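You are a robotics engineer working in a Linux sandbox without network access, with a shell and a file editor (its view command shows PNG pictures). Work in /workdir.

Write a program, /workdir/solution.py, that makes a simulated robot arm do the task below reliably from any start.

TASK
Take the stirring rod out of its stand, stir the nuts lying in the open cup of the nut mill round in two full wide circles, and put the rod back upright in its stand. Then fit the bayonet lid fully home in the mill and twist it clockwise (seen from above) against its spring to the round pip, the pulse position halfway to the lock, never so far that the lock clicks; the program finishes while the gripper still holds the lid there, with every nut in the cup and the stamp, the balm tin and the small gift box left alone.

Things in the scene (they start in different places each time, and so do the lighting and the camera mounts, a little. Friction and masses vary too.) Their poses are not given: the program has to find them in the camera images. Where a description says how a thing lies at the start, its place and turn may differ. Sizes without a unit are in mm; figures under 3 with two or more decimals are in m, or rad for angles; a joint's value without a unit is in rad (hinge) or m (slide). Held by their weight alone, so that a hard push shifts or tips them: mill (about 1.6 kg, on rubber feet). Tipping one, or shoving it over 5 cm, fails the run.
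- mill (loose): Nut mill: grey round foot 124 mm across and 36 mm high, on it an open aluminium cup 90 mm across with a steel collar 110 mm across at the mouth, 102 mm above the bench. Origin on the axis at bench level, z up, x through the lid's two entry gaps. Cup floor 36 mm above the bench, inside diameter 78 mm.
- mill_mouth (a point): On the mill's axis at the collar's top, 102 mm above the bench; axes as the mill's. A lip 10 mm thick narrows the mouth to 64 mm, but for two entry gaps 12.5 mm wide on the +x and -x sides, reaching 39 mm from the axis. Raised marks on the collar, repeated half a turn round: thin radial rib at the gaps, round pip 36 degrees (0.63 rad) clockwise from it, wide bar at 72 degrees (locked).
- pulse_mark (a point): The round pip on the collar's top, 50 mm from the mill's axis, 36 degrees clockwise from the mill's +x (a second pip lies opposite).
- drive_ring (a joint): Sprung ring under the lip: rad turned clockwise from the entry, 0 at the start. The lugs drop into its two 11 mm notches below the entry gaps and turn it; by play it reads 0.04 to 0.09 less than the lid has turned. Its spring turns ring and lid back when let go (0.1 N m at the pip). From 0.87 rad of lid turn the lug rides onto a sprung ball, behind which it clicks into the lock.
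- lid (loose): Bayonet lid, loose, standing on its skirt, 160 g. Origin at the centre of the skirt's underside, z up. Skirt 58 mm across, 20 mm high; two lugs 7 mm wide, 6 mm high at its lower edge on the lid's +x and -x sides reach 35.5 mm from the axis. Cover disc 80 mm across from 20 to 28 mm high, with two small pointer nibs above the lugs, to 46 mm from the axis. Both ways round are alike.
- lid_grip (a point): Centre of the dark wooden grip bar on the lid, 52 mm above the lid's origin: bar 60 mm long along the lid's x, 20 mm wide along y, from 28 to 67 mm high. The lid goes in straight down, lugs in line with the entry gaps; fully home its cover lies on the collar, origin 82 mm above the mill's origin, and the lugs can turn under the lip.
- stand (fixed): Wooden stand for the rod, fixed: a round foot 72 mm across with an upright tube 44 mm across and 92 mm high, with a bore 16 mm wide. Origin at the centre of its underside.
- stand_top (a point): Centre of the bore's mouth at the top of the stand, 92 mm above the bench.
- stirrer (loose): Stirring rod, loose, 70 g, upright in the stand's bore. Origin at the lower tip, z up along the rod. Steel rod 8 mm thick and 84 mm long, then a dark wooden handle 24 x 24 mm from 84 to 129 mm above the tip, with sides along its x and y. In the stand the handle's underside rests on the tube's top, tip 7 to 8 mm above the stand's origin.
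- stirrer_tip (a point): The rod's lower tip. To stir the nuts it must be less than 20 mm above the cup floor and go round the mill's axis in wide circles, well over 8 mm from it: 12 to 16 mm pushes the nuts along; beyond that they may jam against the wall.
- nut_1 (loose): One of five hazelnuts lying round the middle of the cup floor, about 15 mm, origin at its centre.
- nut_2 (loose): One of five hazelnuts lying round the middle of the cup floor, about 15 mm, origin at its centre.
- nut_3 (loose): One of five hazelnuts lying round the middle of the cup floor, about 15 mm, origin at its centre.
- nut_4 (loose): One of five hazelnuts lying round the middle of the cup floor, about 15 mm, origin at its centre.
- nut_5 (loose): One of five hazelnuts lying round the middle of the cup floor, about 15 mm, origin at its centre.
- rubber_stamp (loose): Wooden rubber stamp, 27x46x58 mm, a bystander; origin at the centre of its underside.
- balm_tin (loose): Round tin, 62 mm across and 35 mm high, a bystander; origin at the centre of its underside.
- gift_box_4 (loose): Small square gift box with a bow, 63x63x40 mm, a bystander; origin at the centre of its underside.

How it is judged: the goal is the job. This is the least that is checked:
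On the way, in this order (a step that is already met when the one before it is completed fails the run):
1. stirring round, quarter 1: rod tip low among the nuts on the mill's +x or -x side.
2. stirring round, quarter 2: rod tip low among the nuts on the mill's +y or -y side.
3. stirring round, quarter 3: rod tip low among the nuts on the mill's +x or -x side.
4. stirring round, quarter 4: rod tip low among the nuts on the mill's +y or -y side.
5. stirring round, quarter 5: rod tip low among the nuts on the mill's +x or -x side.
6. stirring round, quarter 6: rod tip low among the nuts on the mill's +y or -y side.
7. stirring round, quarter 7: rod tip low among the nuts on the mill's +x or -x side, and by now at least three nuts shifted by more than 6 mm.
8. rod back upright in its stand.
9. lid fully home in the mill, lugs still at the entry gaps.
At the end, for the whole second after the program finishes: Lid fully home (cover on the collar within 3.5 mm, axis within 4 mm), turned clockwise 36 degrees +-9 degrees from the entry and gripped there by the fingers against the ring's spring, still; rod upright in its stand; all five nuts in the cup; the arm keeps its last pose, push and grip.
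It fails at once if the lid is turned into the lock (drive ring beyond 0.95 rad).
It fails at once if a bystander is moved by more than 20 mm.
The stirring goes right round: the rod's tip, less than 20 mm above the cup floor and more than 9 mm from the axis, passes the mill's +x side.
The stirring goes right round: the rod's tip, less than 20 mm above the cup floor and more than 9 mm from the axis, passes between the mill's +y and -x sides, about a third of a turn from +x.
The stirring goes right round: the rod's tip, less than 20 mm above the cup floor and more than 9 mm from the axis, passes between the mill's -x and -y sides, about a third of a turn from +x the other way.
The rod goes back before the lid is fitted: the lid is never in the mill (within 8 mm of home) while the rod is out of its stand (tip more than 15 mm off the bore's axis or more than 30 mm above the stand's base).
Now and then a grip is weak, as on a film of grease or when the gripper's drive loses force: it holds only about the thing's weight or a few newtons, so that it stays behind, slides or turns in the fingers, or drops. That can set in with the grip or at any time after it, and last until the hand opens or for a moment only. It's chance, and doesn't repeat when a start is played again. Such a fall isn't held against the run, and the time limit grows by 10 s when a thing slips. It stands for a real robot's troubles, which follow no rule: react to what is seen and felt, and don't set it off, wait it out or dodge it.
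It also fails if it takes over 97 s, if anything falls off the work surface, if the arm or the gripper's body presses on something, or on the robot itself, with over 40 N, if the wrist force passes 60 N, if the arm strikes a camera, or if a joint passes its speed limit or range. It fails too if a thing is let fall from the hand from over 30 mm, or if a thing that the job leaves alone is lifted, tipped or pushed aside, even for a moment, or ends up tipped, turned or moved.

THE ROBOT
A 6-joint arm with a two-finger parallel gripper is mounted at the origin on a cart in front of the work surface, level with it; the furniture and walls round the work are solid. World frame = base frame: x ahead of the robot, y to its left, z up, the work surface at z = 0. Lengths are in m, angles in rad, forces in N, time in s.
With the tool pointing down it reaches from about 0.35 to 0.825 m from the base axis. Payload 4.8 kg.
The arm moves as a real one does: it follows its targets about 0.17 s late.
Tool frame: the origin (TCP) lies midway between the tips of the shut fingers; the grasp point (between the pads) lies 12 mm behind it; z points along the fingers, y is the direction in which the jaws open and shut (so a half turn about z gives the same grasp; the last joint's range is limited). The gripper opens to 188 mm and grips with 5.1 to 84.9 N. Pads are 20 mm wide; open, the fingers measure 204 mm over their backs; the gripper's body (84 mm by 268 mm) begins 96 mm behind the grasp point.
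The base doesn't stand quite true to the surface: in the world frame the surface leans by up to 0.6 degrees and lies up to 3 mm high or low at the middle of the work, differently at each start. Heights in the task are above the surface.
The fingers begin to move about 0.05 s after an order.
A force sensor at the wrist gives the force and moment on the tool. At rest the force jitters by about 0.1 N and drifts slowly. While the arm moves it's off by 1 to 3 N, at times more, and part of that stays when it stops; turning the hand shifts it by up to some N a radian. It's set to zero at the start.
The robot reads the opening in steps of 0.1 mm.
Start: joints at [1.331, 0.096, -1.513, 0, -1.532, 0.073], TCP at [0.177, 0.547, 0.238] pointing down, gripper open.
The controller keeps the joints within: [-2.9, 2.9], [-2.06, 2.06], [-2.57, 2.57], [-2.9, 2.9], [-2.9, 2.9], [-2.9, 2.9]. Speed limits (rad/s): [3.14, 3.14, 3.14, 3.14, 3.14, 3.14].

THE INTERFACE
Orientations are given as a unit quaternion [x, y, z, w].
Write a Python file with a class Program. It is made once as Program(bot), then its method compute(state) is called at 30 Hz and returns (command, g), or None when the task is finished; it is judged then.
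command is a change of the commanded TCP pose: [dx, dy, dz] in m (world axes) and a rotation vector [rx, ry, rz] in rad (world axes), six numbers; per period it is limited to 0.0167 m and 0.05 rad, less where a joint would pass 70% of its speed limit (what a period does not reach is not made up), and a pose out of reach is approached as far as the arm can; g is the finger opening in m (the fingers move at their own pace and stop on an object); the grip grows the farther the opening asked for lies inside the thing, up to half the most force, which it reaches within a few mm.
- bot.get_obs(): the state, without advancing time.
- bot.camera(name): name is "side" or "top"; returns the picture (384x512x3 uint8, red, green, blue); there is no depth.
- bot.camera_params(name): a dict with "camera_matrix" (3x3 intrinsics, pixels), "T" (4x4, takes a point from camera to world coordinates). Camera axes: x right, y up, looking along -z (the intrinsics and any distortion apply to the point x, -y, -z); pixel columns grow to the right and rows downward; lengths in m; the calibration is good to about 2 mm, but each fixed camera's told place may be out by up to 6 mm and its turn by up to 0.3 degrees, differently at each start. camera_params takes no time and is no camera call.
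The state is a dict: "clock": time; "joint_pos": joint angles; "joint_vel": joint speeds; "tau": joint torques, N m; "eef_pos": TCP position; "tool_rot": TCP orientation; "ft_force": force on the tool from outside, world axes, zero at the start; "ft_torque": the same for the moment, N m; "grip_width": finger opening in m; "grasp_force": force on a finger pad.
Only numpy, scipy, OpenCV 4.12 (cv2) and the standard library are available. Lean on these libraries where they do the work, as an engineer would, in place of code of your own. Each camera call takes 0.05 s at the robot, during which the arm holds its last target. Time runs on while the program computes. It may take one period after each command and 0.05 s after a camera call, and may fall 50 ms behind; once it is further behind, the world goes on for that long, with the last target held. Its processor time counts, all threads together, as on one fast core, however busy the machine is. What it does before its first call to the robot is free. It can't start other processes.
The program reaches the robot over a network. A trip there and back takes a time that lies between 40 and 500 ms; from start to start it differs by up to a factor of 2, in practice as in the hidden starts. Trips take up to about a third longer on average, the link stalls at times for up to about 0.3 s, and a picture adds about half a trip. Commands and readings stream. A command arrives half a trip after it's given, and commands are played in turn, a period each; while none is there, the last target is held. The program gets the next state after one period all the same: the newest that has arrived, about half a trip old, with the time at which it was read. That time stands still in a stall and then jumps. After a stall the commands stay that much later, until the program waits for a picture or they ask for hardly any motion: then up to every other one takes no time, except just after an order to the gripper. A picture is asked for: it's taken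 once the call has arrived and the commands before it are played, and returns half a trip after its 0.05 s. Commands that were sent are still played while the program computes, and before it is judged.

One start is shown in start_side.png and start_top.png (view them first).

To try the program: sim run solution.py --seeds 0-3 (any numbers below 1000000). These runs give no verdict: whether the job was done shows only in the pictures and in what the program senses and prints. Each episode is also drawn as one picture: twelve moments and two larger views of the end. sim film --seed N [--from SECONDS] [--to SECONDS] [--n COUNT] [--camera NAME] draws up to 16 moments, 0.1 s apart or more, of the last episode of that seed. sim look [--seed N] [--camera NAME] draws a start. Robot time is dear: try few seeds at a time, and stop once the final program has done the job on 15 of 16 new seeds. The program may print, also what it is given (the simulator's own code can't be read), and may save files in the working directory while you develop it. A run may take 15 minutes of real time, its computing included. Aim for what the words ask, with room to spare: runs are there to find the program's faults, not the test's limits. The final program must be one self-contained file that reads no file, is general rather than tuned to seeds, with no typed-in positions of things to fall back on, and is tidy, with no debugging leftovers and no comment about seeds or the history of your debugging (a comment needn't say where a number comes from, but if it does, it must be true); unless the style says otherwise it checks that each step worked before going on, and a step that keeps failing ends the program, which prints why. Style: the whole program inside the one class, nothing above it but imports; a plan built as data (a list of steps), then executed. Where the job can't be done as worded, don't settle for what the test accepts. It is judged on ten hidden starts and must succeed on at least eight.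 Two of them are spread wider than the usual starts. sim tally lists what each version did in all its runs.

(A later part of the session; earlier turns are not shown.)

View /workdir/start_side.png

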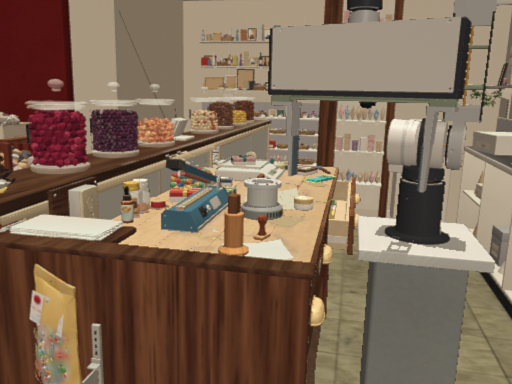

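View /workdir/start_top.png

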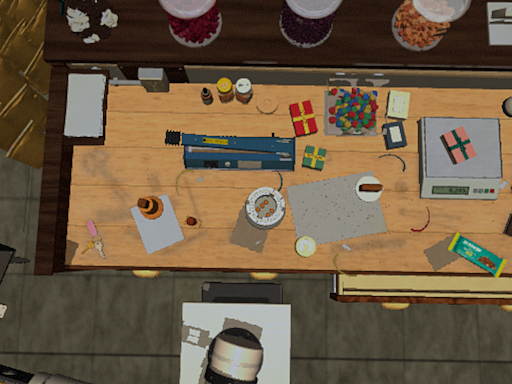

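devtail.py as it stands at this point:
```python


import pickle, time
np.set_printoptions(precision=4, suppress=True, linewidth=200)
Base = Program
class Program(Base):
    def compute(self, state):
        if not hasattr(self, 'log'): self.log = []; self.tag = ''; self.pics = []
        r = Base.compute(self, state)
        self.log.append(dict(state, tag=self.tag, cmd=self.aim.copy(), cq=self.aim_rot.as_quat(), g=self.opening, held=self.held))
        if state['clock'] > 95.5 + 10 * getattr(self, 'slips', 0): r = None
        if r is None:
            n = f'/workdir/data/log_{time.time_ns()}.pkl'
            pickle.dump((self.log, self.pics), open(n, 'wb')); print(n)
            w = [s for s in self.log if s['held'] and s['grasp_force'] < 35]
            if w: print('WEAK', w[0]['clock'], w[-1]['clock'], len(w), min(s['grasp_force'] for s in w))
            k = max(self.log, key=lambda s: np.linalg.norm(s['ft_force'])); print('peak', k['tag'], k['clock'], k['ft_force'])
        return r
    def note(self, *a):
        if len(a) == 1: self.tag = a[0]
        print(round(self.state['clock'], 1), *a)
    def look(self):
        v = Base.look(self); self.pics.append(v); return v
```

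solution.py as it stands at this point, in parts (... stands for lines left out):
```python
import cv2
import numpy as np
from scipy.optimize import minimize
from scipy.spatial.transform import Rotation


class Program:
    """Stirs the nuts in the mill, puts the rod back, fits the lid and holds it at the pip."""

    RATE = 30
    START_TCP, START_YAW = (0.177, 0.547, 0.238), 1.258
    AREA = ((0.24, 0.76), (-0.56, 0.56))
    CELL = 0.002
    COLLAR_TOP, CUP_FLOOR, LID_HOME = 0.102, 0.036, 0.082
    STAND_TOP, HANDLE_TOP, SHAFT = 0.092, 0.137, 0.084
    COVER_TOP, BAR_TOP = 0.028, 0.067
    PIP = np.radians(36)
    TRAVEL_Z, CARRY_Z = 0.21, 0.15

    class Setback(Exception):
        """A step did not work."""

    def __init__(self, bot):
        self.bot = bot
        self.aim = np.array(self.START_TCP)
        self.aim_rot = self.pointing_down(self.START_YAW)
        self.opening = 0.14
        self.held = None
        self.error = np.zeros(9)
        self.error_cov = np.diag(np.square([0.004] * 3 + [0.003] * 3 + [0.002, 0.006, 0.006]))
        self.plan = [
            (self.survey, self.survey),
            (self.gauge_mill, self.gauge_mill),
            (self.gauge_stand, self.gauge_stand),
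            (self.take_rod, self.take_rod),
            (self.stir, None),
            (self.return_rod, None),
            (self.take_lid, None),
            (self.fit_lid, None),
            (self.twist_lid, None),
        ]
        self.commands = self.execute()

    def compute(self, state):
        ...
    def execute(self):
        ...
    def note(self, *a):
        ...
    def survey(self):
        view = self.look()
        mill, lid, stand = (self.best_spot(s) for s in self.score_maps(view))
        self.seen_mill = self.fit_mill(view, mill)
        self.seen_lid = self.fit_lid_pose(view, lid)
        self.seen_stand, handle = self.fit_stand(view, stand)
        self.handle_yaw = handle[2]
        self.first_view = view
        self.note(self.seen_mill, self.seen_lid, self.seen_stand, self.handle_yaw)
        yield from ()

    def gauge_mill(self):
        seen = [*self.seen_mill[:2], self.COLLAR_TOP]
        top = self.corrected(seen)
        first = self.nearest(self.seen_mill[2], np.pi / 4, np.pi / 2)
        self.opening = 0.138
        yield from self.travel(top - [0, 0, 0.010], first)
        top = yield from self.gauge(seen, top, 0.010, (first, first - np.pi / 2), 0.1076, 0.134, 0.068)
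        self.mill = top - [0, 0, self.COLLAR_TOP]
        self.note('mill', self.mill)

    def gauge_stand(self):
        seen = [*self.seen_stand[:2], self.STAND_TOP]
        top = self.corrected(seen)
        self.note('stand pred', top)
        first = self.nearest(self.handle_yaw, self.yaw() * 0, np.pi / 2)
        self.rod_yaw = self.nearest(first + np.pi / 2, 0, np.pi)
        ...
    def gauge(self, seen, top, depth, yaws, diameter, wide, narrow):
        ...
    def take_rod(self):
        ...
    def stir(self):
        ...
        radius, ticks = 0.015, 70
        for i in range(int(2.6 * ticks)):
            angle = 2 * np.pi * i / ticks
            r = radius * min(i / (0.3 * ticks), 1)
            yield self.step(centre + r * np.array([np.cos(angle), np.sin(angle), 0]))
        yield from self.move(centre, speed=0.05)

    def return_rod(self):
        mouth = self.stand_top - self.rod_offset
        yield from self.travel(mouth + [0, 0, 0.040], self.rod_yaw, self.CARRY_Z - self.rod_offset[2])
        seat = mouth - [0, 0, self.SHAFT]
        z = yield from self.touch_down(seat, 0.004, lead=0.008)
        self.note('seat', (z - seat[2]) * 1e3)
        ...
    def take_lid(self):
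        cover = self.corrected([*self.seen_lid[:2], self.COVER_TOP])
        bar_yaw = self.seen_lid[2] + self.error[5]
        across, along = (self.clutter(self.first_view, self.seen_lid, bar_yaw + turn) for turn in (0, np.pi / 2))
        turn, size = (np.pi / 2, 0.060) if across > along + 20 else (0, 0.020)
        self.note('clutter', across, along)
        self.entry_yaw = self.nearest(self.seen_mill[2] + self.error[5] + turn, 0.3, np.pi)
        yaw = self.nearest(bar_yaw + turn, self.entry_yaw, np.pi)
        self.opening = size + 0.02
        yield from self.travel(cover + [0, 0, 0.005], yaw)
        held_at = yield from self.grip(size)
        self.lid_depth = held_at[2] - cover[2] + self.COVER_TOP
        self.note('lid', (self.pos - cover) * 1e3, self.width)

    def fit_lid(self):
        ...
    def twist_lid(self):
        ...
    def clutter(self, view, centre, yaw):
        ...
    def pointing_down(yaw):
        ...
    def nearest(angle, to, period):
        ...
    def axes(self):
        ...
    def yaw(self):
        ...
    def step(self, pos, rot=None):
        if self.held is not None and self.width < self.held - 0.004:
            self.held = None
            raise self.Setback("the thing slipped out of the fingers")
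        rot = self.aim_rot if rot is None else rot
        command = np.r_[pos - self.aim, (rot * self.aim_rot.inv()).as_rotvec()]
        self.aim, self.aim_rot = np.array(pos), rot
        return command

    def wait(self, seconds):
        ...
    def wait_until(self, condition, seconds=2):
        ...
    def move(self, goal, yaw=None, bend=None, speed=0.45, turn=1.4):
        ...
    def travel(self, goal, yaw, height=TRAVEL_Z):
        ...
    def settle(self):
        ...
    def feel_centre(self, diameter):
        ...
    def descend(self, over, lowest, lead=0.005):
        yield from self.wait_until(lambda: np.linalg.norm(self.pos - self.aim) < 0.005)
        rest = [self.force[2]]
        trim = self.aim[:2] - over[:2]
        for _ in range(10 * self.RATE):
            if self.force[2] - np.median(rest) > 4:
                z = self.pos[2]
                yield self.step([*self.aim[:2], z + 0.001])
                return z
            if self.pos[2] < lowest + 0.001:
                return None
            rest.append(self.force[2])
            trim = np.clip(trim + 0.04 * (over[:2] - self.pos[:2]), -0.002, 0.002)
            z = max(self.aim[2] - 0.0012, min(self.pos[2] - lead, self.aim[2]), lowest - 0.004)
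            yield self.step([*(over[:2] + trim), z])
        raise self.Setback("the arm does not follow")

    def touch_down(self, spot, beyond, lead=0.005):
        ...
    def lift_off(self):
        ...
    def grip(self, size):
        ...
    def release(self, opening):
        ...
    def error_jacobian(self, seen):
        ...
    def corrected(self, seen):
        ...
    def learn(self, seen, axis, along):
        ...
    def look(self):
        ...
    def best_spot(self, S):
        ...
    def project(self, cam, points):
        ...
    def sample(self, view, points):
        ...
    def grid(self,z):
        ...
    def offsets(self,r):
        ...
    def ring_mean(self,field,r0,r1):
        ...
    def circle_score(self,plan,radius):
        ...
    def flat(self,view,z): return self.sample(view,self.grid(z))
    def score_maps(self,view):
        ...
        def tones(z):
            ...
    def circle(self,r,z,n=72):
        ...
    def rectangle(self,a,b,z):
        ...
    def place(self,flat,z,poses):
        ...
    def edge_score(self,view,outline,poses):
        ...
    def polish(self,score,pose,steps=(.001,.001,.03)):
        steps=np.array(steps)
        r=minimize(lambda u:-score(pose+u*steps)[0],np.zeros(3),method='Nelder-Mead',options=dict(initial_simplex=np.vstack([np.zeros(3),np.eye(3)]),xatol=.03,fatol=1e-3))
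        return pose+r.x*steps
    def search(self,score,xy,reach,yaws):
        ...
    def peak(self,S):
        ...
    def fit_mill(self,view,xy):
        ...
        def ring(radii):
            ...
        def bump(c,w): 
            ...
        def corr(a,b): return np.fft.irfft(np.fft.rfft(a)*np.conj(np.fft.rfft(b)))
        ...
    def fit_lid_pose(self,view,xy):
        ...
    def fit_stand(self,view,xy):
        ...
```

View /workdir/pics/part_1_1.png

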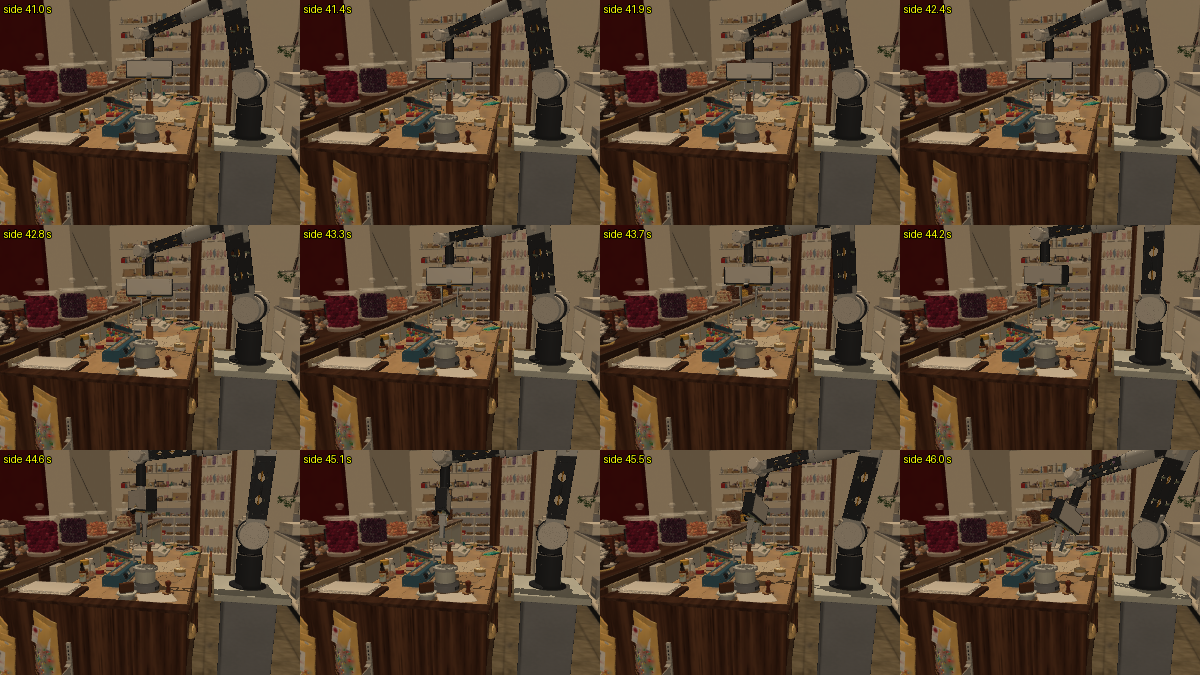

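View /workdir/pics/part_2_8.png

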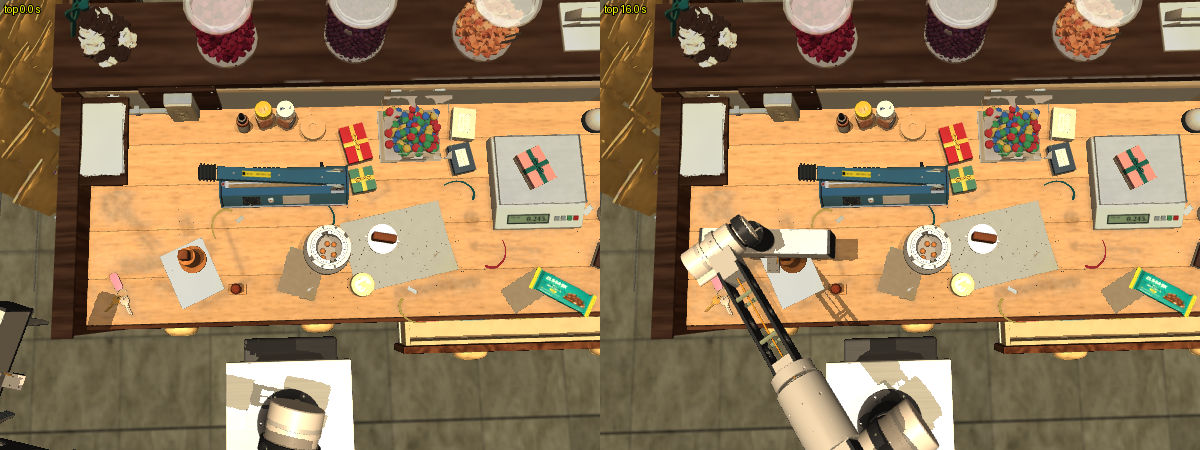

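```bash
cd /workdir; cat > solution.py <<'E'
import cv2
import numpy as np
from scipy.optimize import minimize
from scipy.spatial.transform import Rotation


class Program:
    """Stirs the nuts in the mill, puts the rod back, fits the lid and holds it at the pip.

    The top camera finds the things. Its mount is only roughly known, so the fingers then feel
    where the mill and the stand really are, and that corrects what the camera says of the rest.
    Every step is a generator that yields one command per period and raises Setback if it fails.
    """

    # Each entry: the step, and the step to go back to if it fails.
    PLAN = [
        ("survey", "survey"),
        ("gauge_mill", "gauge_mill"),
        ("gauge_stand", "gauge_stand"),
        ("take_rod", "take_rod"),
        ("stir", "take_rod"),
        ("return_rod", "take_rod"),
        ("confirm_rod", "take_rod"),
        ("take_lid", "take_lid"),
        ("fit_lid", "take_lid"),
        ("twist_lid", "take_lid"),
    ]
    TRIES = 3

    # The robot
    RATE = 30
    START_TCP, START_YAW = (0.177, 0.547, 0.238), 1.258
    PARK = (0.30, 0.46, 0.24)           # hand out of the camera's way, on either side
    SENSOR_ARM = 0.24                   # from the force sensor to the finger tips
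    TRAVEL_Z = 0.21                     # height of the empty hand in transit
    CARRY_Z = 0.15                      # height of a carried thing's lowest point
    UP = np.array([0.0, 0.0, 1.0])

    # The things
    COLLAR_TOP, CUP_FLOOR, LID_HOME = 0.102, 0.036, 0.082
    COLLAR_SPAN, TUBE_SPAN = 0.1076, 0.0433     # finger openings when shut on them
    STAND_TOP, HANDLE_TOP = 0.092, 0.137
    SHAFT, SHAFT_RADIUS, HANDLE_MIDDLE, HANDLE_WIDTH = 0.084, 0.004, 0.1065, 0.024
    COVER_TOP, BAR_TOP, BAR_LENGTH, BAR_WIDTH = 0.028, 0.067, 0.060, 0.020
    PIP = np.radians(36)
    STIR_RADIUS, STIR_HEIGHT, STIR_TURNS = 0.0155, 0.006, 2.7

    # The part of the bench that is searched, and the grid laid over it
    AREA, CELL = ((0.24, 0.76), (-0.56, 0.56)), 0.002

    class Setback(Exception):
        """A step did not work."""

    def __init__(self, bot):
        self.bot = bot
        self.aim = np.array(self.START_TCP)
        self.aim_yaw, self.aim_tilt = self.START_YAW, 0.0
        self.opening = 0.14
        self.held = None                # width of the thing in the hand
        self.stirred = False
        self.rod_astray = self.lid_astray = False
        # Errors of the camera's place (3) and turn (3), and the bench's height and lean (3)
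        self.error = np.zeros(9)
        self.error_cov = np.diag(np.square([0.004] * 3 + [0.003] * 3 + [0.002, 0.006, 0.006]))
        self.commands = self.execute()

    def compute(self, state):
        self.state = state
        self.pos = np.array(state["eef_pos"])
        self.force = np.array(state["ft_force"])
        self.torque = np.array(state["ft_torque"])
        self.width = state["grip_width"]
        self.squeeze = state["grasp_force"]
        command = next(self.commands, None)
        return None if command is None else (command, self.opening)

    def execute(self):
        names = [name for name, _ in self.PLAN]
        failures = dict.fromkeys(names, 0)
        index = 0
        while index < len(self.PLAN):
            name, back_to = self.PLAN[index]
            try:
                yield from getattr(self, name)()
                index += 1
            except self.Setback as why:
                failures[name] += 1
                print(f"{self.state['clock']:.1f} s, {name}: {why}")
                if failures[name] >= self.TRIES:
                    print(f"Stopping: {name} keeps failing.")
                    return
                index = names.index(back_to)
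        print("Done: the lid is held at the pip.")

    # ------------------------------------------------------------------ steps

    def survey(self):
        """Find the mill, the stand and the lid."""
        yield from self.wait(0.03)
        view = self.first_view = self.last_view = self.look()
        self.bench_tone = np.median(self.sample(view, self.grid(0)), axis=(0, 1))
        self.seen_mill = self.find_mill(view)
        self.seen_stand, self.handle_yaw = self.find_stand(view)
        self.seen_lid, self.lid_base = self.find_lid(view, [0.0])

    def gauge_mill(self):
        """Feel the collar's centre and height."""
        seen = [*self.seen_mill[:2], self.COLLAR_TOP]
        yaw = self.nearest(self.seen_mill[2], np.pi / 4, np.pi / 2)
        top = yield from self.gauge(seen, (yaw, yaw - np.pi / 2), self.COLLAR_SPAN,
                                    depth=0.010, wide=0.140, narrow=0.068)
        self.mill = top - self.COLLAR_TOP * self.UP

    def gauge_stand(self):
        """Feel the tube's centre and height, ending with the jaws square to the rod's handle."""
        seen = [*self.seen_stand[:2], self.STAND_TOP]
        yaw = self.nearest(self.handle_yaw, self.bearing(seen), np.pi / 2)
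        self.handle_yaw = yaw - np.copysign(np.pi / 2, yaw)
        self.bore = yield from self.gauge(seen, (yaw, self.handle_yaw), self.TUBE_SPAN,
                                          depth=0.007, wide=0.060, narrow=0.032)

    def take_rod(self):
        """Grip the rod in its stand, first bringing it back there if it has gone astray."""
        if self.rod_astray:
            yield from self.recover_rod()
        if self.stirred:
            return
        spot = self.bore + 0.006 * self.UP
        if np.linalg.norm(self.aim - spot) > 0.02:
            self.opening = 0.044
            yield from self.travel(spot, self.handle_yaw)
        yield from self.move(spot, self.handle_yaw)
        self.rod_astray = True
        hand = yield from self.grip(self.HANDLE_WIDTH)
        pivot = np.array([*self.bore[:2], hand[2] + 0.015])
        self.note_rod_grip(pivot - hand, pivot[2] - self.bore[2] + self.SHAFT, lean=0.0)

    def stir(self):
        """Take the rod's tip round among the nuts, and check the path it really took."""
        if self.stirred:
            return
        floor = self.mill + self.CUP_FLOOR * self.UP - self.tip_offset()
        touches = []
        for entry in self.gaps_between_nuts(self.last_view):
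            spot = floor + [*entry, 0]
            if touches:
                yield from self.move([*self.aim[:2], touches[-1] + 0.015])
                yield from self.move([*spot[:2], self.aim[2]])
            else:
                yield from self.travel(spot + 0.045 * self.UP, height=self.rod_carry_height())
            touches.append((yield from self.touch_down(spot, beyond=0.012, lead=0.006)))
            if touches[-1] < floor[2] + 0.005:
                break
        # An early touch in every gap means that the rod has slid down in the fingers.
        centre = np.array([*floor[:2], min(touches) + self.STIR_HEIGHT])
        yield from self.lift_off()
        start = complex(*(self.aim - centre)[:2])
        path = []
        for turns in np.arange(0, self.STIR_TURNS, 1 / 70):
            radius = np.interp(turns, [0, 0.25], [abs(start), self.STIR_RADIUS])
            at = radius * np.exp(1j * (np.angle(start) + 2 * np.pi * turns))
            yield self.step(centre + [at.real, at.imag, 0])
            path.append(self.pos - centre)
        yield from self.move(centre + 0.005 * self.UP, speed=0.08)
        x, y, z = np.array(path).T
        good = (np.hypot(x, y) > 0.011) & (z < 0.008)
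        swept = np.diff(np.unwrap(np.arctan2(y, x)))[good[1:]].sum()
        if swept < 4 * np.pi:
            raise self.Setback("the rod did not make two wide circles")
        self.stirred = True

    def return_rod(self):
        if self.held:
            yield from self.stow_rod(trusted=True)

    def confirm_rod(self):
        """With the hand over the lid, see that the rod stands in the stand."""
        yaw, _, _ = self.lid_grasp()
        yield from self.travel([*self.seen_lid[:2], self.TRAVEL_Z], yaw)
        self.rod_astray = not self.rod_in_stand(self.look())
        if self.rod_astray:
            raise self.Setback("the rod is not in its stand")

    def take_lid(self):
        """Grip the lid by its bar, first looking for it again if it has gone astray."""
        if self.lid_astray:
            if self.held:
                yield from self.put_lid_down()
            view = yield from self.look_again(side=self.bore[1])
            self.seen_lid, self.lid_base = self.find_lid(view, [0.0, self.LID_HOME, self.COLLAR_TOP])
        cover = self.corrected([*self.seen_lid[:2], self.lid_base + self.COVER_TOP])
        yaw, size, self.entry_yaw = self.lid_grasp()
        self.opening = size + 0.018
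        if self.lid_astray:
            yield from self.travel(cover + (0.030 if self.lid_base else 0.012) * self.UP, yaw)
            cover[2] = yield from self.touch_down(cover, beyond=0.025)
            yield from self.lift_off()
            yield from self.move(cover + 0.006 * self.UP)
        else:
            yield from self.travel(cover + 0.006 * self.UP, yaw)
        self.lid_astray = True
        hand = yield from self.grip(size)
        self.lid_depth = hand[2] - cover[2] + self.COVER_TOP

    def fit_lid(self):
        """Lower the lid into the mill; if it stops short, try a little to each side."""
        home_z = self.mill[2] + self.LID_HOME
        x, y = self.heading(self.entry_yaw), self.heading(self.entry_yaw + np.pi / 2)
        for attempt, shift in enumerate([0 * x, 0.003 * x, -0.003 * x, 0.0025 * y, -0.0025 * y]):
            spot = self.mill + shift + (self.LID_HOME + self.lid_depth) * self.UP
            if attempt == 0:
                yield from self.travel(spot + 0.055 * self.UP, self.entry_yaw,
                                       height=self.CARRY_Z + self.lid_depth)
            else:
                yield from self.move([*self.aim[:2], spot[2] + 0.028])
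                yield from self.move(spot + 0.028 * self.UP)
            z = yield from self.touch_down(spot, beyond=0.014, lead=0.006)
            base_z = z - self.lid_depth
            if attempt == 0 and abs(base_z - home_z) > 0.003:
                base_z = yield from self.regrip_lid()
            if base_z < home_z + 0.003:
                self.home = np.array([*self.pos[:2], base_z])
                return
        raise self.Setback("the lid does not go home")

    def twist_lid(self):
        """Turn to the pip and check that the fingers hold the lid there against the spring."""
        for _ in range(self.TRIES):
            if self.squeeze < 25:
                yield from self.regrip_lid()
            hold = self.home + (self.lid_depth + 0.0015) * self.UP
            yield from self.move(hold)
            yield from self.settle()
            rest, width = self.torque[2], self.width
            for command in self.move(hold, self.entry_yaw - self.PIP, turn=0.7):
                yield command
                if self.torque[2] - rest > 0.45:
                    break
            yield from self.settle()
            yield from self.wait(0.3)
            x = Rotation.from_quat(self.state["tool_rot"]).apply([1, 0, 0])
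            turned = self.nearest(self.entry_yaw - np.arctan2(x[1], x[0]), 0, 2 * np.pi)
            if (abs(turned - self.PIP) < 0.05 and 0.03 < self.torque[2] - rest < 0.45
                    and self.squeeze > 25 and self.width < width + 0.0007):
                return
            yield from self.move(hold, self.entry_yaw, turn=0.7)
            yield from self.settle()
            yield from self.regrip_lid()
        raise self.Setback("the lid does not stay at the pip")

    # ------------------------------------------------------------------ handling the rod

    def note_rod_grip(self, pivot, length, lean):
        """Record the gripped point of the rod's axis (from the TCP), how far the tip lies
        beyond it, and the tilt of the hand that sets the rod upright."""
        self.rod_pivot = self.attitude(self.aim_yaw, self.aim_tilt).inv().apply(pivot)
        self.rod_length = length
        self.rod_yaw, self.rod_tilt = self.aim_yaw, self.aim_tilt - lean

    def tip_offset(self):
        """From the TCP to the tip of the rod held upright."""
        pivot = self.attitude(self.rod_yaw, self.rod_tilt).apply(self.rod_pivot)
        return pivot - self.rod_length * self.UP

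    def rod_carry_height(self):
        return self.CARRY_Z - self.tip_offset()[2]

    def stow_rod(self, trusted):
        """Put the held rod into the stand; if its lie in the fingers is in doubt, feel that."""
        for _ in range(self.TRIES):
            if not trusted:
                yield from self.straighten_rod()
            seat = self.bore - self.SHAFT * self.UP - self.tip_offset()
            above = seat + (self.SHAFT + 0.035) * self.UP
            yield from self.travel(above, self.rod_yaw, self.rod_tilt, self.rod_carry_height())
            short = (yield from self.touch_down(seat, beyond=0.014, lead=0.008)) - seat[2]
            if short < (0.015 if trusted else 0.045):
                break
            if trusted and short > 0.045:
                self.stirred = False    # a rod turned in the fingers may have stirred off centre
            trusted = False
        else:
            raise self.Setback("the rod does not go into the bore")
        if short < -0.003:              # the finger tips rest on the tube
            yield from self.lift_off()
        yield from self.release(0.042)
        self.rod_astray = False
        self.handle_yaw = self.nearest(self.rod_yaw + np.pi / 2, 0, np.pi)
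        yield from self.move([*self.aim[:2], self.TRAVEL_Z], speed=0.3)

    def straighten_rod(self):
        """Touch the tube's side with the shaft, and tilt the hand by the lean that this shows."""
        way = self.heading(self.rod_yaw)
        upright = self.bore - 0.012 * self.UP - self.tip_offset()
        upright -= way * (self.TUBE_SPAN / 2 + self.SHAFT_RADIUS)
        yield from self.travel(upright - 0.028 * way, self.rod_yaw, self.rod_tilt,
                               self.rod_carry_height())
        yield from self.settle()
        forces = []
        while len(forces) < 5 or (np.median(forces, axis=0) - self.force) @ way < 1.5:
            if (self.aim - upright) @ way > 0.035:
                raise self.Setback("the rod's shaft was not felt at the stand")
            forces.append(self.force)
            yield self.step(self.aim + 0.0006 * way)
        lean = np.arcsin((upright - self.pos) @ way / self.rod_length)
        yield from self.move(self.pos - 0.008 * way)
        self.rod_tilt += lean

    def recover_rod(self):
        """Bring the rod back to its stand from the hand, the cup or the bench."""
        if self.held:
            yield from self.stow_rod(trusted=False)
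            return
        view = yield from self.look_again(side=-self.bore[1])
        if self.rod_in_stand(view):
            _, self.handle_yaw = self.find_stand(view, self.seen_stand)
            self.handle_yaw = self.nearest(self.handle_yaw, 0, np.pi / 2)
            self.rod_astray = False
            return
        seen, direction, lean = self.find_fallen_rod(view)
        middle = self.corrected(seen)
        yaw = self.nearest(direction, self.bearing(middle), np.pi)
        lean *= np.cos(direction - yaw)
        spot = middle - 0.009 * self.UP
        self.opening = 0.042
        yield from self.travel(spot + 0.025 * self.UP, yaw)
        if (yield from self.descend(spot, spot[2])) is not None:
            yield from self.lift_off()
        hand = yield from self.grip(self.HANDLE_WIDTH)
        across = self.heading(yaw + np.pi / 2)
        pivot = middle - hand
        self.note_rod_grip(pivot - across * (pivot @ across), self.HANDLE_MIDDLE, lean)
        # The tilted hand is to lean away from the middle of the bench, where there is room.
        self.rod_yaw = self.bearing(self.bore) + np.copysign(np.pi / 2, self.bore[1] * self.rod_tilt)
        yield from self.stow_rod(trusted=False)

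    # ------------------------------------------------------------------ handling the lid

    def lid_grasp(self):
        """The hand's yaw on the lid, the width gripped, and the hand's yaw at the entry gaps.
        The bar is taken by its ends if the gripper's body would otherwise meet a fixture."""
        bar = self.seen_lid[2] + self.error[5]
        sides, ends = (self.clutter(self.seen_lid[:2], bar + turn) for turn in (0, np.pi / 2))
        by_ends = not self.lid_base and sides > ends + 20
        turn, size = (np.pi / 2, self.BAR_LENGTH) if by_ends else (0, self.BAR_WIDTH)
        yaw = self.nearest(bar + turn, self.bearing(self.seen_lid), np.pi)
        ahead = self.bearing(self.mill)
        wish = np.clip(yaw, ahead - 0.3, ahead + 0.9)       # leaves the last joint room to twist
        return yaw, size, self.nearest(self.seen_mill[2] + self.error[5] + turn, wish, np.pi)

    def regrip_lid(self):
        """Grip the resting lid afresh, feeling for its cover; returns the height of its base."""
        size = self.BAR_WIDTH if self.held < 0.04 else self.BAR_LENGTH
        yield from self.lift_off()
        yield from self.release(size + 0.006)
        cover_z = yield from self.touch_down(self.aim, beyond=0.05)
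        yield from self.lift_off()
        yield from self.move([*self.aim[:2], cover_z + 0.006])
        hand = yield from self.grip(size)
        self.lid_depth = hand[2] - cover_z + self.COVER_TOP
        return cover_z - self.COVER_TOP

    def put_lid_down(self):
        """Set the held lid down where it first stood."""
        pose, _ = self.find_lid(self.first_view, [0.0])
        spot = self.corrected([*pose[:2], 0]) + self.lid_depth * self.UP
        turn = 0 if self.held < 0.04 else np.pi / 2
        self.seen_lid, self.lid_base = pose, 0.0
        yaw = self.nearest(self.lid_grasp()[0], self.aim_yaw, np.pi)
        yield from self.travel(spot + 0.035 * self.UP, yaw, height=self.CARRY_Z + self.lid_depth)
        yield from self.touch_down(spot, beyond=0.014, lead=0.006)
        yield from self.release(self.held + 0.012)

    # ------------------------------------------------------------------ feeling

    def gauge(self, seen, yaws, span, depth, wide, narrow):
        """Find the top centre of a round thing by touching its sides and then its top."""
        top = self.corrected(seen)
        self.opening = wide
        yield from self.travel(top - depth * self.UP, yaws[0])
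        for yaw in yaws:
            yield from self.move(top - depth * self.UP, yaw)
            axis = self.heading(yaw + np.pi / 2)
            along = yield from self.feel_centre(axis, span)
            self.opening = wide
            self.learn(seen, axis, along)
            top = top + axis * (along - top @ axis)
        yield from self.move(top + 0.010 * self.UP)
        yield from self.wait_until(lambda: self.pos[2] > top[2] + 0.007)
        yield from self.release(narrow)
        top[2] = yield from self.touch_down(top, beyond=0.009)
        self.learn(seen, self.UP, top[2])
        yield from self.lift_off()
        return top

    def feel_centre(self, axis, span):
        """Close the jaws until a pad touches; returns the thing's centre along the jaws' axis."""
        yield from self.settle()
        moments = []
        for _ in range(4 * self.RATE):
            moments.append(self.torque @ np.cross(axis, self.UP))
            push = (moments[-1] - np.median(moments)) / self.SENSOR_ARM
            gap = max(self.width - span, 0) / 2
            if gap < 0.0003 or (self.squeeze > 0.1 and abs(push) > 0.3):
                return self.pos @ axis + np.sign(push) * gap
            self.opening = max(self.opening - 0.0007, span)
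            yield self.step(self.aim)
        raise self.Setback("the fingers did not find the thing's sides")

    def descend(self, over, lowest, lead=0.005):
        """Go down over a spot; returns the height of first contact, or None at the lowest height.
        The target never leads the arm by more than lead, which bounds the force at any delay."""
        yield from self.wait_until(lambda: np.linalg.norm(self.pos - self.aim) < 0.005)
        forces = [self.force[2]]
        trim = self.aim[:2] - over[:2]
        for _ in range(12 * self.RATE):
            z = self.pos[2]
            if self.force[2] - np.median(forces) > 4:
                yield self.step([*self.aim[:2], z + 0.001])
                return z
            if z < lowest + 0.001:
                yield self.step([*self.aim[:2], lowest])
                return None
            forces.append(self.force[2])
            trim = np.clip(trim + 0.04 * (over[:2] - self.pos[:2]), -0.002, 0.002)
            target = np.clip(max(z - lead, lowest - 0.003), self.aim[2] - 0.0012, self.aim[2])
            yield self.step([*(over[:2] + trim), target])
        raise self.Setback("the arm does not follow")

    def touch_down(self, spot, beyond, lead=0.005):
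        z = yield from self.descend(spot, spot[2] - beyond, lead)
        if z is None:
            raise self.Setback("nothing was felt where it was expected")
        return z

    def lift_off(self):
        """Come clear of a touched surface; the joints' friction needs a wide step for that."""
        z = self.pos[2]
        yield self.step([*self.aim[:2], z + 0.009])
        yield from self.wait_until(lambda: self.pos[2] > z + 0.001)
        yield self.step([*self.aim[:2], z + 0.006])

    def grip(self, size):
        """Close on a thing of the given size; returns where the TCP was when it took hold."""
        yield from self.settle()
        self.opening = size - 0.008
        yield from self.wait_until(lambda: self.width < size + 0.0015, seconds=1.5)
        yield from self.wait(0.1)
        hand = self.pos
        yield from self.wait(0.1)
        if abs(self.width - size) > 0.003:
            yield from self.release(size + 0.018)
            raise self.Setback("the fingers did not close squarely on the thing")
        self.held = self.width
        return hand

    def release(self, opening):
        self.held = None
        self.opening = opening
        yield from self.wait_until(lambda: abs(self.width - opening) < 0.002)

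    # ------------------------------------------------------------------ moving

    @staticmethod
    def attitude(yaw, tilt):
        """The hand pointing down, its body leant by tilt towards the heading yaw."""
        return Rotation.from_euler("xyz", [np.pi, tilt, yaw])

    @staticmethod
    def heading(yaw):
        return np.array([np.cos(yaw), np.sin(yaw), 0.0])

    @staticmethod
    def bearing(point):
        return np.arctan2(point[1], point[0])

    @staticmethod
    def nearest(angle, to, period):
        """The angle, give or take whole periods, that lies nearest to another."""
        return to + (angle - to + period / 2) % period - period / 2

    def step(self, pos, yaw=None, tilt=None):
        """The command that takes the target to a pose; also watches over the held thing."""
        if self.held and self.width < self.held - 0.005:
            self.held = None
            raise self.Setback("the thing slipped out of the fingers")
        before = self.attitude(self.aim_yaw, self.aim_tilt)
        if yaw is not None:
            self.aim_yaw, self.aim_tilt = yaw, tilt
        spin = (self.attitude(self.aim_yaw, self.aim_tilt) * before.inv()).as_rotvec()
        shift, self.aim = pos - self.aim, np.array(pos)
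        return np.r_[shift, spin]

    def wait(self, seconds):
        for _ in range(round(seconds * self.RATE)):
            yield self.step(self.aim)

    def wait_until(self, condition, seconds=2.0):
        for _ in range(round(seconds * self.RATE)):
            if condition():
                return
            yield self.step(self.aim)

    def settle(self):
        yield from self.wait(0.2)
        yield from self.wait_until(lambda: np.abs(self.state["joint_vel"]).max() < 0.025
                                   and np.linalg.norm(self.pos - self.aim) < 0.0045)

    def move(self, goal, yaw=None, tilt=None, bend=None, speed=0.45, turn=1.4):
        """Move smoothly to a pose, straight or along a curve drawn towards the point bend."""
        start, goal = self.aim, np.array(goal)
        bend = (start + goal) / 2 if bend is None else np.array(bend)
        u = np.linspace(0, 1, 61)[:, None]
        path = (1 - u) ** 2 * start + 2 * u * (1 - u) * bend + u ** 2 * goal
        marks = np.r_[0, np.cumsum(np.linalg.norm(np.diff(path, axis=0), axis=1) + 1e-9)]
        yaw0, tilt0 = self.aim_yaw, self.aim_tilt
        spin = 0 if yaw is None else yaw - yaw0
        nod = 0 if tilt is None else tilt - tilt0
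        swing = self.bearing(goal) - self.bearing(start)
        last_joint = abs(spin - swing) + 0.2 * abs(swing)
        seconds = 1.5 * max(marks[-1] / speed, np.hypot(spin, nod) / turn, abs(nod) / 0.9,
                            last_joint / 1.9, np.sqrt(marks[-1] / 0.45))
        for t in np.linspace(0, 1, int(seconds * self.RATE) + 2)[1:]:
            share = t * t * (3 - 2 * t)
            pos = np.array([np.interp(share * marks[-1], marks, column) for column in path.T])
            yield self.step(pos, yaw0 + share * spin, tilt0 + share * nod)

    def travel(self, goal, yaw=None, tilt=0.0, height=TRAVEL_Z):
        """Go up, across and down. A load, which hangs low, keeps to the front of the bench."""
        if self.aim[2] < height - 0.001:
            yield from self.move([*self.aim[:2], height], speed=0.3)
        over = [*goal[:2], height]
        bend = [min(self.aim[0], goal[0]), max(self.aim[1], goal[1], key=abs), height]
        if yaw is not None and abs(yaw - self.aim_yaw) > 0.01 and abs(self.aim_tilt) + abs(tilt) > 0.3:
            yield from self.move(self.aim, tilt=0.0)
            yield from self.move(over, yaw, bend=bend if self.held else None)
        yield from self.move(over, yaw, tilt, bend=bend if self.held else None)
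        yield from self.move(goal, speed=0.25)

    # ------------------------------------------------------------------ the camera's error

    def error_jacobian(self, seen):
        """How a point seen at a known height above the bench shifts with each of the errors."""
        ray = np.array(seen) - self.first_view[1]["T"][:3, 3]
        camera = np.c_[np.eye(3), np.cross(np.eye(3), ray).T, np.zeros((3, 3))]
        bench = np.r_[np.zeros(6), 1, seen[0] - np.mean(self.AREA[0]), seen[1]]
        return camera + np.outer(ray / ray[2], bench - camera[2])

    def corrected(self, seen):
        return np.array(seen) + self.error_jacobian(seen) @ self.error

    def learn(self, seen, axis, along):
        """Kalman update of the errors from one felt coordinate of a seen point."""
        row = axis @ self.error_jacobian(seen)
        gain = self.error_cov @ row / (row @ self.error_cov @ row + 0.0007 ** 2)
        self.error = self.error + gain * (along - axis @ self.corrected(seen))
        self.error_cov = self.error_cov - np.outer(gain, row @ self.error_cov)

    # ------------------------------------------------------------------ seeing

    def look(self):
        """A view: the logarithm of the top picture, and the camera's parameters."""
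        picture = self.bot.camera("top").astype(np.float32)
        return np.log(picture + 10), self.bot.camera_params("top")

    def look_again(self, side):
        """Take the hand aside and look; follow the mill if it has been knocked."""
        park = np.array(self.PARK) * [1, np.sign(side), 1]
        yield from self.travel(park, self.bearing(park), height=park[2])
        yield from self.settle()
        view = self.last_view = self.look()
        try:
            pose = self.find_mill(view)
        except self.Setback:            # covered by the fallen thing
            return view
        shift = pose[:2] - self.seen_mill[:2]
        if 0.0015 < np.linalg.norm(shift) < 0.05:
            self.mill[:2] += shift
            self.seen_mill = pose
        return view

    def find_mill(self, view):
        """The mill's x, y and yaw, from the collar's two rims and the dark marks on it."""
        tone = self.tones(view, self.grid(self.COLLAR_TOP))
        steel = self.greyness(tone) * (tone[..., 1] > -0.3)
        score = (self.roundness(tone, 0.055) * self.roundness(tone, 0.032)
                 * self.ring_mean(steel, 0.035, 0.052))
        rims = np.vstack([self.circle(0.055, self.COLLAR_TOP, 96), self.circle(0.032, self.COLLAR_TOP, 48)])
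        pose = self.fit(view, rims, self.best_spot(score, 0.2, "mill"), 0.003, [0])
        yaws = np.radians(np.arange(0, 360, 0.5))
        poses = np.c_[np.tile(pose[:2], (len(yaws), 1)), yaws]

        def match(radii, marks):
            points = self.place(np.array(radii), self.COLLAR_TOP, poses)
            light = np.exp(self.sample(view, points)).mean(axis=(1, 2))
            pattern = sum(np.exp(-(self.nearest(yaws - at, 0, np.pi) / size) ** 2) for at, size in marks)
            return np.fft.irfft(np.fft.rfft(-light) * np.conj(np.fft.rfft(pattern)))

        marks = match([0.048, 0.050, 0.052], [(0, 0.05), (-self.PIP, 0.06), (-2 * self.PIP, 0.09)])
        gaps = match([0.0345, 0.036, 0.037], [(0, 0.15)])
        pose[2] = yaws[np.argmax(marks + 0.3 * gaps)]
        return pose

    def find_stand(self, view, pose=None):
        """The stand's pose (unless given), and the yaw of the rod's handle in it."""
        if pose is None:
            foot, tube, handle = (self.tones(view, self.grid(z))
                                  for z in (0.010, self.STAND_TOP, self.HANDLE_TOP))
            score = (self.roundness(foot, 0.036) * self.roundness(tube, 0.022)
                     * self.ring_mean(self.darkwood(handle), 0, 0.010)
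                     * self.ring_mean(1 - self.greyness(foot), 0, 0.033))
            rims = np.vstack([self.circle(0.036, 0.010, 72), self.circle(0.022, self.STAND_TOP, 48)])
            pose = self.fit(view, rims, self.best_spot(score, 0.1, "stand"), 0.003, [0])
        top = self.rectangle(self.HANDLE_WIDTH, self.HANDLE_WIDTH, self.HANDLE_TOP)
        return pose, self.fit(view, top, pose, 0.003, np.arange(0, np.pi / 2, 0.08))[2]

    def find_lid(self, view, bases):
        """The upright lid's x, y and yaw, and on which of the given heights it stands."""
        x, y, _ = np.moveaxis(self.grid(0), -1, 0)
        on_mill = np.hypot(x - self.seen_mill[0], y - self.seen_mill[1]) < 0.06
        scores = []
        for base in bases:
            cover, bar = (self.tones(view, self.grid(base + z)) for z in (self.COVER_TOP, self.BAR_TOP))
            scores.append(self.roundness(cover, 0.040) * self.ring_mean(self.greyness(cover), 0.028, 0.037)
                          * self.ring_mean(self.darkwood(bar), 0, 0.008) * (on_mill == (base > 0)))
        best = np.argmax([score.max() for score in scores])
        base = bases[best]
        disc = self.circle(0.040, base + self.COVER_TOP, 72)
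        bar = self.rectangle(self.BAR_LENGTH, self.BAR_WIDTH, base + self.BAR_TOP)
        pose = self.fit(view, disc, self.best_spot(scores[best], 0.33, "upright lid"), 0.003, [0])
        return self.fit(view, np.vstack([disc, bar]), pose, 0.001, np.arange(0, np.pi, 0.05)), base

    def rod_in_stand(self, view):
        """Whether the handle's top shows where it did at the start."""
        face = self.offsets(0.010)
        points = self.place(face[np.abs(face) < 0.010], self.HANDLE_TOP, self.seen_stand)
        change = self.sample(view, points) - self.sample(self.first_view, points)
        return np.mean(np.abs(change).max(axis=-1) > 0.3) < 0.3

    def find_fallen_rod(self, view):
        """The middle of the handle, the heading from tip to handle, and the lean from upright."""
        raise self.Setback("the rod is not to be seen")

    def gaps_between_nuts(self, view):
        """Two spots on the cup's floor, from its centre, that are well clear of nuts."""
        offsets = self.offsets(0.032)
        points = self.place(offsets.ravel(), self.CUP_FLOOR + 0.008, [*self.seen_mill[:2], 0])
        tone = self.tones(view, points).reshape(*offsets.shape, 3)
        clear = np.uint8(tone[..., 0] - tone[..., 2] < -0.1)
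        room = cv2.distanceTransform(clear, cv2.DIST_L2, 5) * (np.abs(offsets) < 0.013)
        first = offsets.flat[room.argmax()]
        second = offsets.flat[(room * (np.abs(offsets - first) > 0.010)).argmax()]
        return [(spot.real, spot.imag) for spot in (first, second)]

    def clutter(self, centre, yaw):
        """How much dark blue or black equipment lies under the gripper's body at a grasp."""
        x, y = np.meshgrid(np.arange(-0.052, 0.053, 0.004), np.arange(-0.144, 0.145, 0.004))
        body = (x + 1j * y)[np.hypot(x, y) > 0.06]
        tone = self.tones(self.first_view, self.place(body, 0.17, [*centre, yaw]))[0]
        return np.sum((tone[:, 0] < -1.2) & (tone[:, 2] - tone[:, 0] > 0.3))

    # ------------------------------------------------------------------ picture tools

    @staticmethod
    def sample(view, points):
        """The view's values at world points, given as rows x columns x 3."""
        image, camera = view
        local = (points - camera["T"][:3, 3]) @ camera["T"][:3, :3] * [1, -1, -1]
        pixels = (local / local[..., 2:]) @ camera["camera_matrix"][:2].T
        return cv2.remap(image, pixels.astype(np.float32), None, cv2.INTER_LINEAR,
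                         borderMode=cv2.BORDER_REPLICATE)

    def tones(self, view, points):
        """Colours relative to the bench's, which takes out the lighting."""
        return self.sample(view, points) - self.bench_tone

    @staticmethod
    def greyness(tone):
        return np.clip((tone[..., 2] - tone[..., 0]) / 0.3, 0, 1)

    @staticmethod
    def darkwood(tone):
        return np.clip(-tone[..., 1] / 0.6, 0, 1) * np.clip((tone[..., 0] - tone[..., 1]) / 0.1, 0, 1)

    def grid(self, z):
        x, y = np.meshgrid(*(np.arange(*ends, self.CELL) for ends in self.AREA), indexing="ij")
        return np.stack([x, y, np.full_like(x, z)], axis=-1)

    def offsets(self, radius):
        """A square of grid cells round the origin, as complex numbers x + iy."""
        cells = int(radius / self.CELL) + 2
        line = np.arange(-cells, cells + 1) * self.CELL
        return line[:, None] + 1j * line[None, :]

    def ring_mean(self, field, inner, outer):
        radius = np.abs(self.offsets(outer))
        ring = (radius >= inner) & (radius <= outer)
        return cv2.filter2D(field.astype(np.float32), -1, ring / ring.sum())

    def roundness(self, tone, radius):
        """For each grid cell, how well the edges round it follow a circle of this radius."""
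        gx, gy = cv2.Sobel(tone, -1, 0, 1, scale=1 / 8), cv2.Sobel(tone, -1, 1, 0, scale=1 / 8)
        energy = (gx * gx + gy * gy).sum(axis=-1) + 0.03 ** 2
        offsets = self.offsets(radius + self.CELL)
        ring = np.exp(-((np.abs(offsets) - radius) / self.CELL) ** 2)
        ring = ring / ring.sum() * np.exp(2j * np.angle(offsets))
        return np.maximum(cv2.filter2D((gx * gx - gy * gy).sum(axis=-1) / energy, -1, ring.real)
                          + cv2.filter2D(2 * (gx * gy).sum(axis=-1) / energy, -1, ring.imag), 0)

    def best_spot(self, score, least, name):
        if score.max() < least:
            raise self.Setback(f"no {name} is to be seen")
        return self.grid(0).reshape(-1, 3)[score.argmax(), :2]

    @staticmethod
    def circle(radius, z, count):
        """An outline: rows of point (x + iy), normal (x + iy) and height."""
        normals = np.exp(2j * np.pi * np.arange(count) / count)
        return np.stack([radius * normals, normals, np.full(count, z)], axis=-1)

    @staticmethod
    def rectangle(length, width, z):
        sides = ((1, length, width), (1j, width, length), (-1, length, width), (-1j, width, length))
        return np.array([(normal * (depth + 1j * along) / 2, normal, z) for normal, depth, side in sides
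                         for along in np.arange(0.006 - side, side - 0.005, 0.004)])

    @staticmethod
    def place(flat, z, poses):
        """World points of flat points (x + iy) at height z, a row for each pose (x, y, yaw)."""
        x, y, yaw = np.atleast_2d(poses).T[..., None]
        world = x + 1j * y + flat * np.exp(1j * yaw)
        return np.stack([world.real, world.imag, np.broadcast_to(z, world.shape)], axis=-1)

    def fit(self, view, outline, near, reach, yaws):
        """The pose near a spot at which the colour changes most across an outline."""
        points, normals, z = outline.T

        def contrast(poses):
            outer, inner = (np.exp(self.sample(view, self.place(points + gap * normals, z.real, poses)) / 2)
                            for gap in (0.0017, -0.0017))
            return np.sqrt(np.linalg.norm(outer - inner, axis=-1)).mean(axis=1)

        line = np.arange(-reach, reach + 1e-6, 0.001)
        poses = np.stack(np.meshgrid(near[0] + line, near[1] + line, yaws), axis=-1).reshape(-1, 3)
        start, unit = poses[contrast(poses).argmax()], np.array([0.001, 0.001, 0.03])
        options = dict(initial_simplex=np.vstack([np.zeros(3), np.eye(3)]), xatol=0.03, fatol=1e-3)
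        best = minimize(lambda u: -contrast(start + u * unit)[0], np.zeros(3),
                        method="Nelder-Mead", options=options)
        return start + best.x * unit
E
cat > devtail.py <<'E'


import pickle, time
np.set_printoptions(precision=4, suppress=True, linewidth=200)
Base = Program
class Program(Base):
    INJECT = None
    def __init__(self, bot):
        self.log = []; self.tag = ''; self.pics = []; self.t0 = 0; self.fired = None
        for n in [n for n, _ in self.PLAN] + ['recover_rod', 'straighten_rod', 'regrip_lid', 'put_lid_down']:
            setattr(self, n, self.wrap(n, getattr(self, n)))
        Base.__init__(self, bot)
    def wrap(self, n, f):
        def g():
            self.tag = n; self.t0 = self.state['clock']; print(f'{self.t0:.1f}:{n}', end=' ')
            r = yield from f()
            if r is not None: print('->', round(r, 4), end=' ')
            if n == 'gauge_stand': print('\n  dmill', (self.mill[:2] - self.seen_mill[:2]) * 1e3, round(self.mill[2] * 1e3, 1), 'dstand', (self.bore[:2] - self.seen_stand[:2]) * 1e3, round(self.bore[2] * 1e3 - 92, 1), 'at', self.mill[:2], self.bore[:2], self.seen_lid)
            if n == 'straighten_rod': print('tilt', np.degrees(self.rod_tilt).round(1), end=' ')
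            if n == 'take_lid': print('w', round(self.held, 4), end=' ')
            if n == 'twist_lid': print('\n  end', self.force, self.torque, self.pos - self.aim)
            return r
        return g
    def touch_down(self, spot, beyond, lead=0.005):
        z = yield from Base.touch_down(self, spot, beyond, lead)
        print(f'[dz {1e3 * (z - spot[2]):.1f}]', end=' '); return z
    def inject(self, r): return r
    def compute(self, state):
        r = Base.compute(self, state)
        if r is not None: r = self.inject(r)
        self.log.append(dict(state, tag=self.tag, cmd=self.aim.copy(), g=self.opening, held=self.held))
        if state['clock'] > 95.5: r = None
        if r is None or len(self.log) % 300 == 0:
            if not hasattr(self, 'fn'): self.fn = f'/workdir/data/log_{time.time_ns()}.pkl'; print(self.fn[9:], end=' ')
            info = {k: v for k, v in vars(self).items() if isinstance(v, (np.ndarray, float)) or k == 'first_view'}
            pickle.dump((self.log[-3200:], (self.pics, info)), open(self.fn, 'wb'))
        if r is None:
            w = [s for s in self.log if s['held'] and s['grasp_force'] < 30]
            if w: print('WEAK', w[0]['tag'], w[0]['clock'], w[-1]['clock'], len(w), round(min(s['grasp_force'] for s in w), 1))
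            k = max(self.log, key=lambda s: np.linalg.norm(s['ft_force'])); print('peak', k['tag'], k['clock'], k['ft_force'], 'qmax', np.abs([s['joint_pos'] for s in self.log]).max(0))
        return r
    def look(self):
        v = Base.look(self); self.pics.append(v); return v
E
cat > inj.py <<'E'
import sys
# usage: inj.py tag delay  -> opens the hand for a moment, once, that long into the step
tag,delay=sys.argv[1],float(sys.argv[2])
s=open('solution.py').read()+open('devtail.py').read()+f'''
    def inject(self, r):
        t = self.state['clock']
        if self.fired is None and self.tag == {tag!r} and self.held and t - self.t0 > {delay}: self.fired = t; print('INJECT', end=' ')
        if self.fired is not None and t - self.fired < 0.5 and self.held: return r[0], self.held + 0.004
        return r
'''
open('devi.py','w').write(s)
E
cat solution.py devtail.py > dev.py; sim run dev.py --seeds 1,8 | grep -v drawn;  python3 inj.py stir 8; sim run devi.py --seeds 4 ;  python3 inj.py stir 1.6; sim run devi.py --seeds 5
```

```text
seed 1: ran (57.87 s, 0.26 s of it while the program computed)
  peaks (forces smoothed over 0.04 s; joint_speed as a share of its limit): {'wrist_N': 16.82, 'joint_speed': 0.58}
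  printed:
    0.0:survey 0.0:gauge_mill [dz 0.9] data/log_1799215982600851602.pkl 10.4:gauge_stand [dz -0.1] 
      dmill [ 4.2713 -7.1466] 0.9 dstand [ 5.4343 -8.7419] 0.3 at [0.4511 0.1379] [ 0.5289 -0.2966] [0.4922 0.2799 0.6704]
    20.8:take_rod 21.4:stir [dz 0.4] 34.4:return_rod [dz -0.0] 44.0:confirm_rod 46.0:take_lid w 0.0598 48.4:fit_lid [dz 0.7] 54.2:twist_lid 
      end [-2.2255 -0.8427  9.4203] [-0.655   0.5375  0.1344] [-0.0006 -0.0013 -0.0016]
    Done: the lid is held at the pip.
    peak return_rod 43.1167 [-3.8831  2.9087 17.3964] qmax [1.3331 0.2429 2.0005 0.0049 1.557  2.5373]
seed 8: ran (64.11 s, 0.26 s of it while the program computed)
  peaks (forces smoothed over 0.04 s; joint_speed as a share of its limit): {'wrist_N': 21.19, 'joint_speed': 0.44}
  printed:
    0.0:survey 0.0:gauge_mill data/log_1799215981910739308.pkl [dz 0.7] 12.5:gauge_stand [dz -0.5] 
      dmill [0.8402 2.3968] 0.7 dstand [-0.4974  1.7897] -0.0 at [ 0.4279 -0.1059] [0.4139 0.2424] [ 0.4515 -0.2513  1.3232]
    23.0:take_rod 23.7:stir [dz 0.2] 36.8:return_rod [dz -0.1] 46.8:confirm_rod 50.5:take_lid w 0.0202 52.9:fit_lid [dz 0.2] 60.4:twist_lid 
      end [0.3918 0.5003 8.1273] [-0.0902  0.0061  0.1396] [-0.0002 -0.0001 -0.0016]
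    Done: the lid is held at the pip.
    peak return_rod 45.8833 [-3.668  -0.127  22.4402] qmax [1.3314 0.4765 2.07   0.0089 1.5744 1.7211]
2 run
seed 4: ran (35.77 s, 0.43 s of it while the program computed)
  peaks (forces smoothed over 0.04 s; joint_speed as a share of its limit): {'wrist_N': 14.32, 'joint_speed': 0.44}
  printed:
    0.0:survey 0.0:gauge_mill data/log_1799216053893148784.pkl [dz 3.8] 11.4:gauge_stand [dz 0.3] 
      dmill [ 5.3061 -1.2769] 3.8 dstand [ 7.1677 -2.0977] 3.7 at [0.468  0.0012] [ 0.4885 -0.2364] [0.4663 0.2716 2.1665]
    20.8:take_rod 21.5:stir [dz 0.2] INJECT 30.3 s, stir: the thing slipped out of the fingers
    30.3:take_rod 30.3:recover_rod 33.1 s, take_rod: the rod is not to be seen
    33.1:take_rod 33.1:recover_rod 33.6 s, take_rod: the rod is not to be seen
    33.6:take_rod 33.6:recover_rod 34.1 s, take_rod: the rod is not to be seen
    Stopping: take_rod keeps failing.
    WEAK stir 29.7 30.275 18 0.0
    peak stir 27.1083 [-1.1924  2.0095 15.1169] qmax [1.3316 0.3321 2.0136 0.0047 1.5535 0.9694]
seed 4 drawn, picture: /workdir/pics/film_31_4.png
1 run
seed 5: ran (31.25 s, 0.48 s of it while the program computed)
  peaks (forces smoothed over 0.04 s; joint_speed as a share of its limit): {'wrist_N': 15.55, 'joint_speed': 0.44}
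  printed:
    0.0:survey 0.0:gauge_mill data/log_1799216097121044583.pkl [dz -0.5] 12.8:gauge_stand [dz -2.9] 
      dmill [ 1.4638 -0.2231] -0.5 dstand [ 3.8041 -3.0473] -3.5 at [ 0.4374 -0.0725] [ 0.4875 -0.418 ] [0.4915 0.2952 2.4937]
    22.8:take_rod 23.5:stir INJECT 25.9 s, stir: the thing slipped out of the fingers
    25.9:take_rod 25.9:recover_rod 28.6 s, take_rod: the rod is not to be seen
    28.6:take_rod 28.6:recover_rod 29.1 s, take_rod: the rod is not to be seen
    29.1:take_rod 29.1:recover_rod 29.6 s, take_rod: the rod is not to be seen
    Stopping: take_rod keeps failing.
    WEAK stir 25.3083 25.8583 17 0.0
    peak gauge_mill 12.5583 [-2.3433  0.1829 15.808 ] qmax [1.3307 0.4366 2.0644 0.0055 1.5722 0.9866]
seed 5 drawn, picture: /workdir/pics/film_32_5.png
1 run
```

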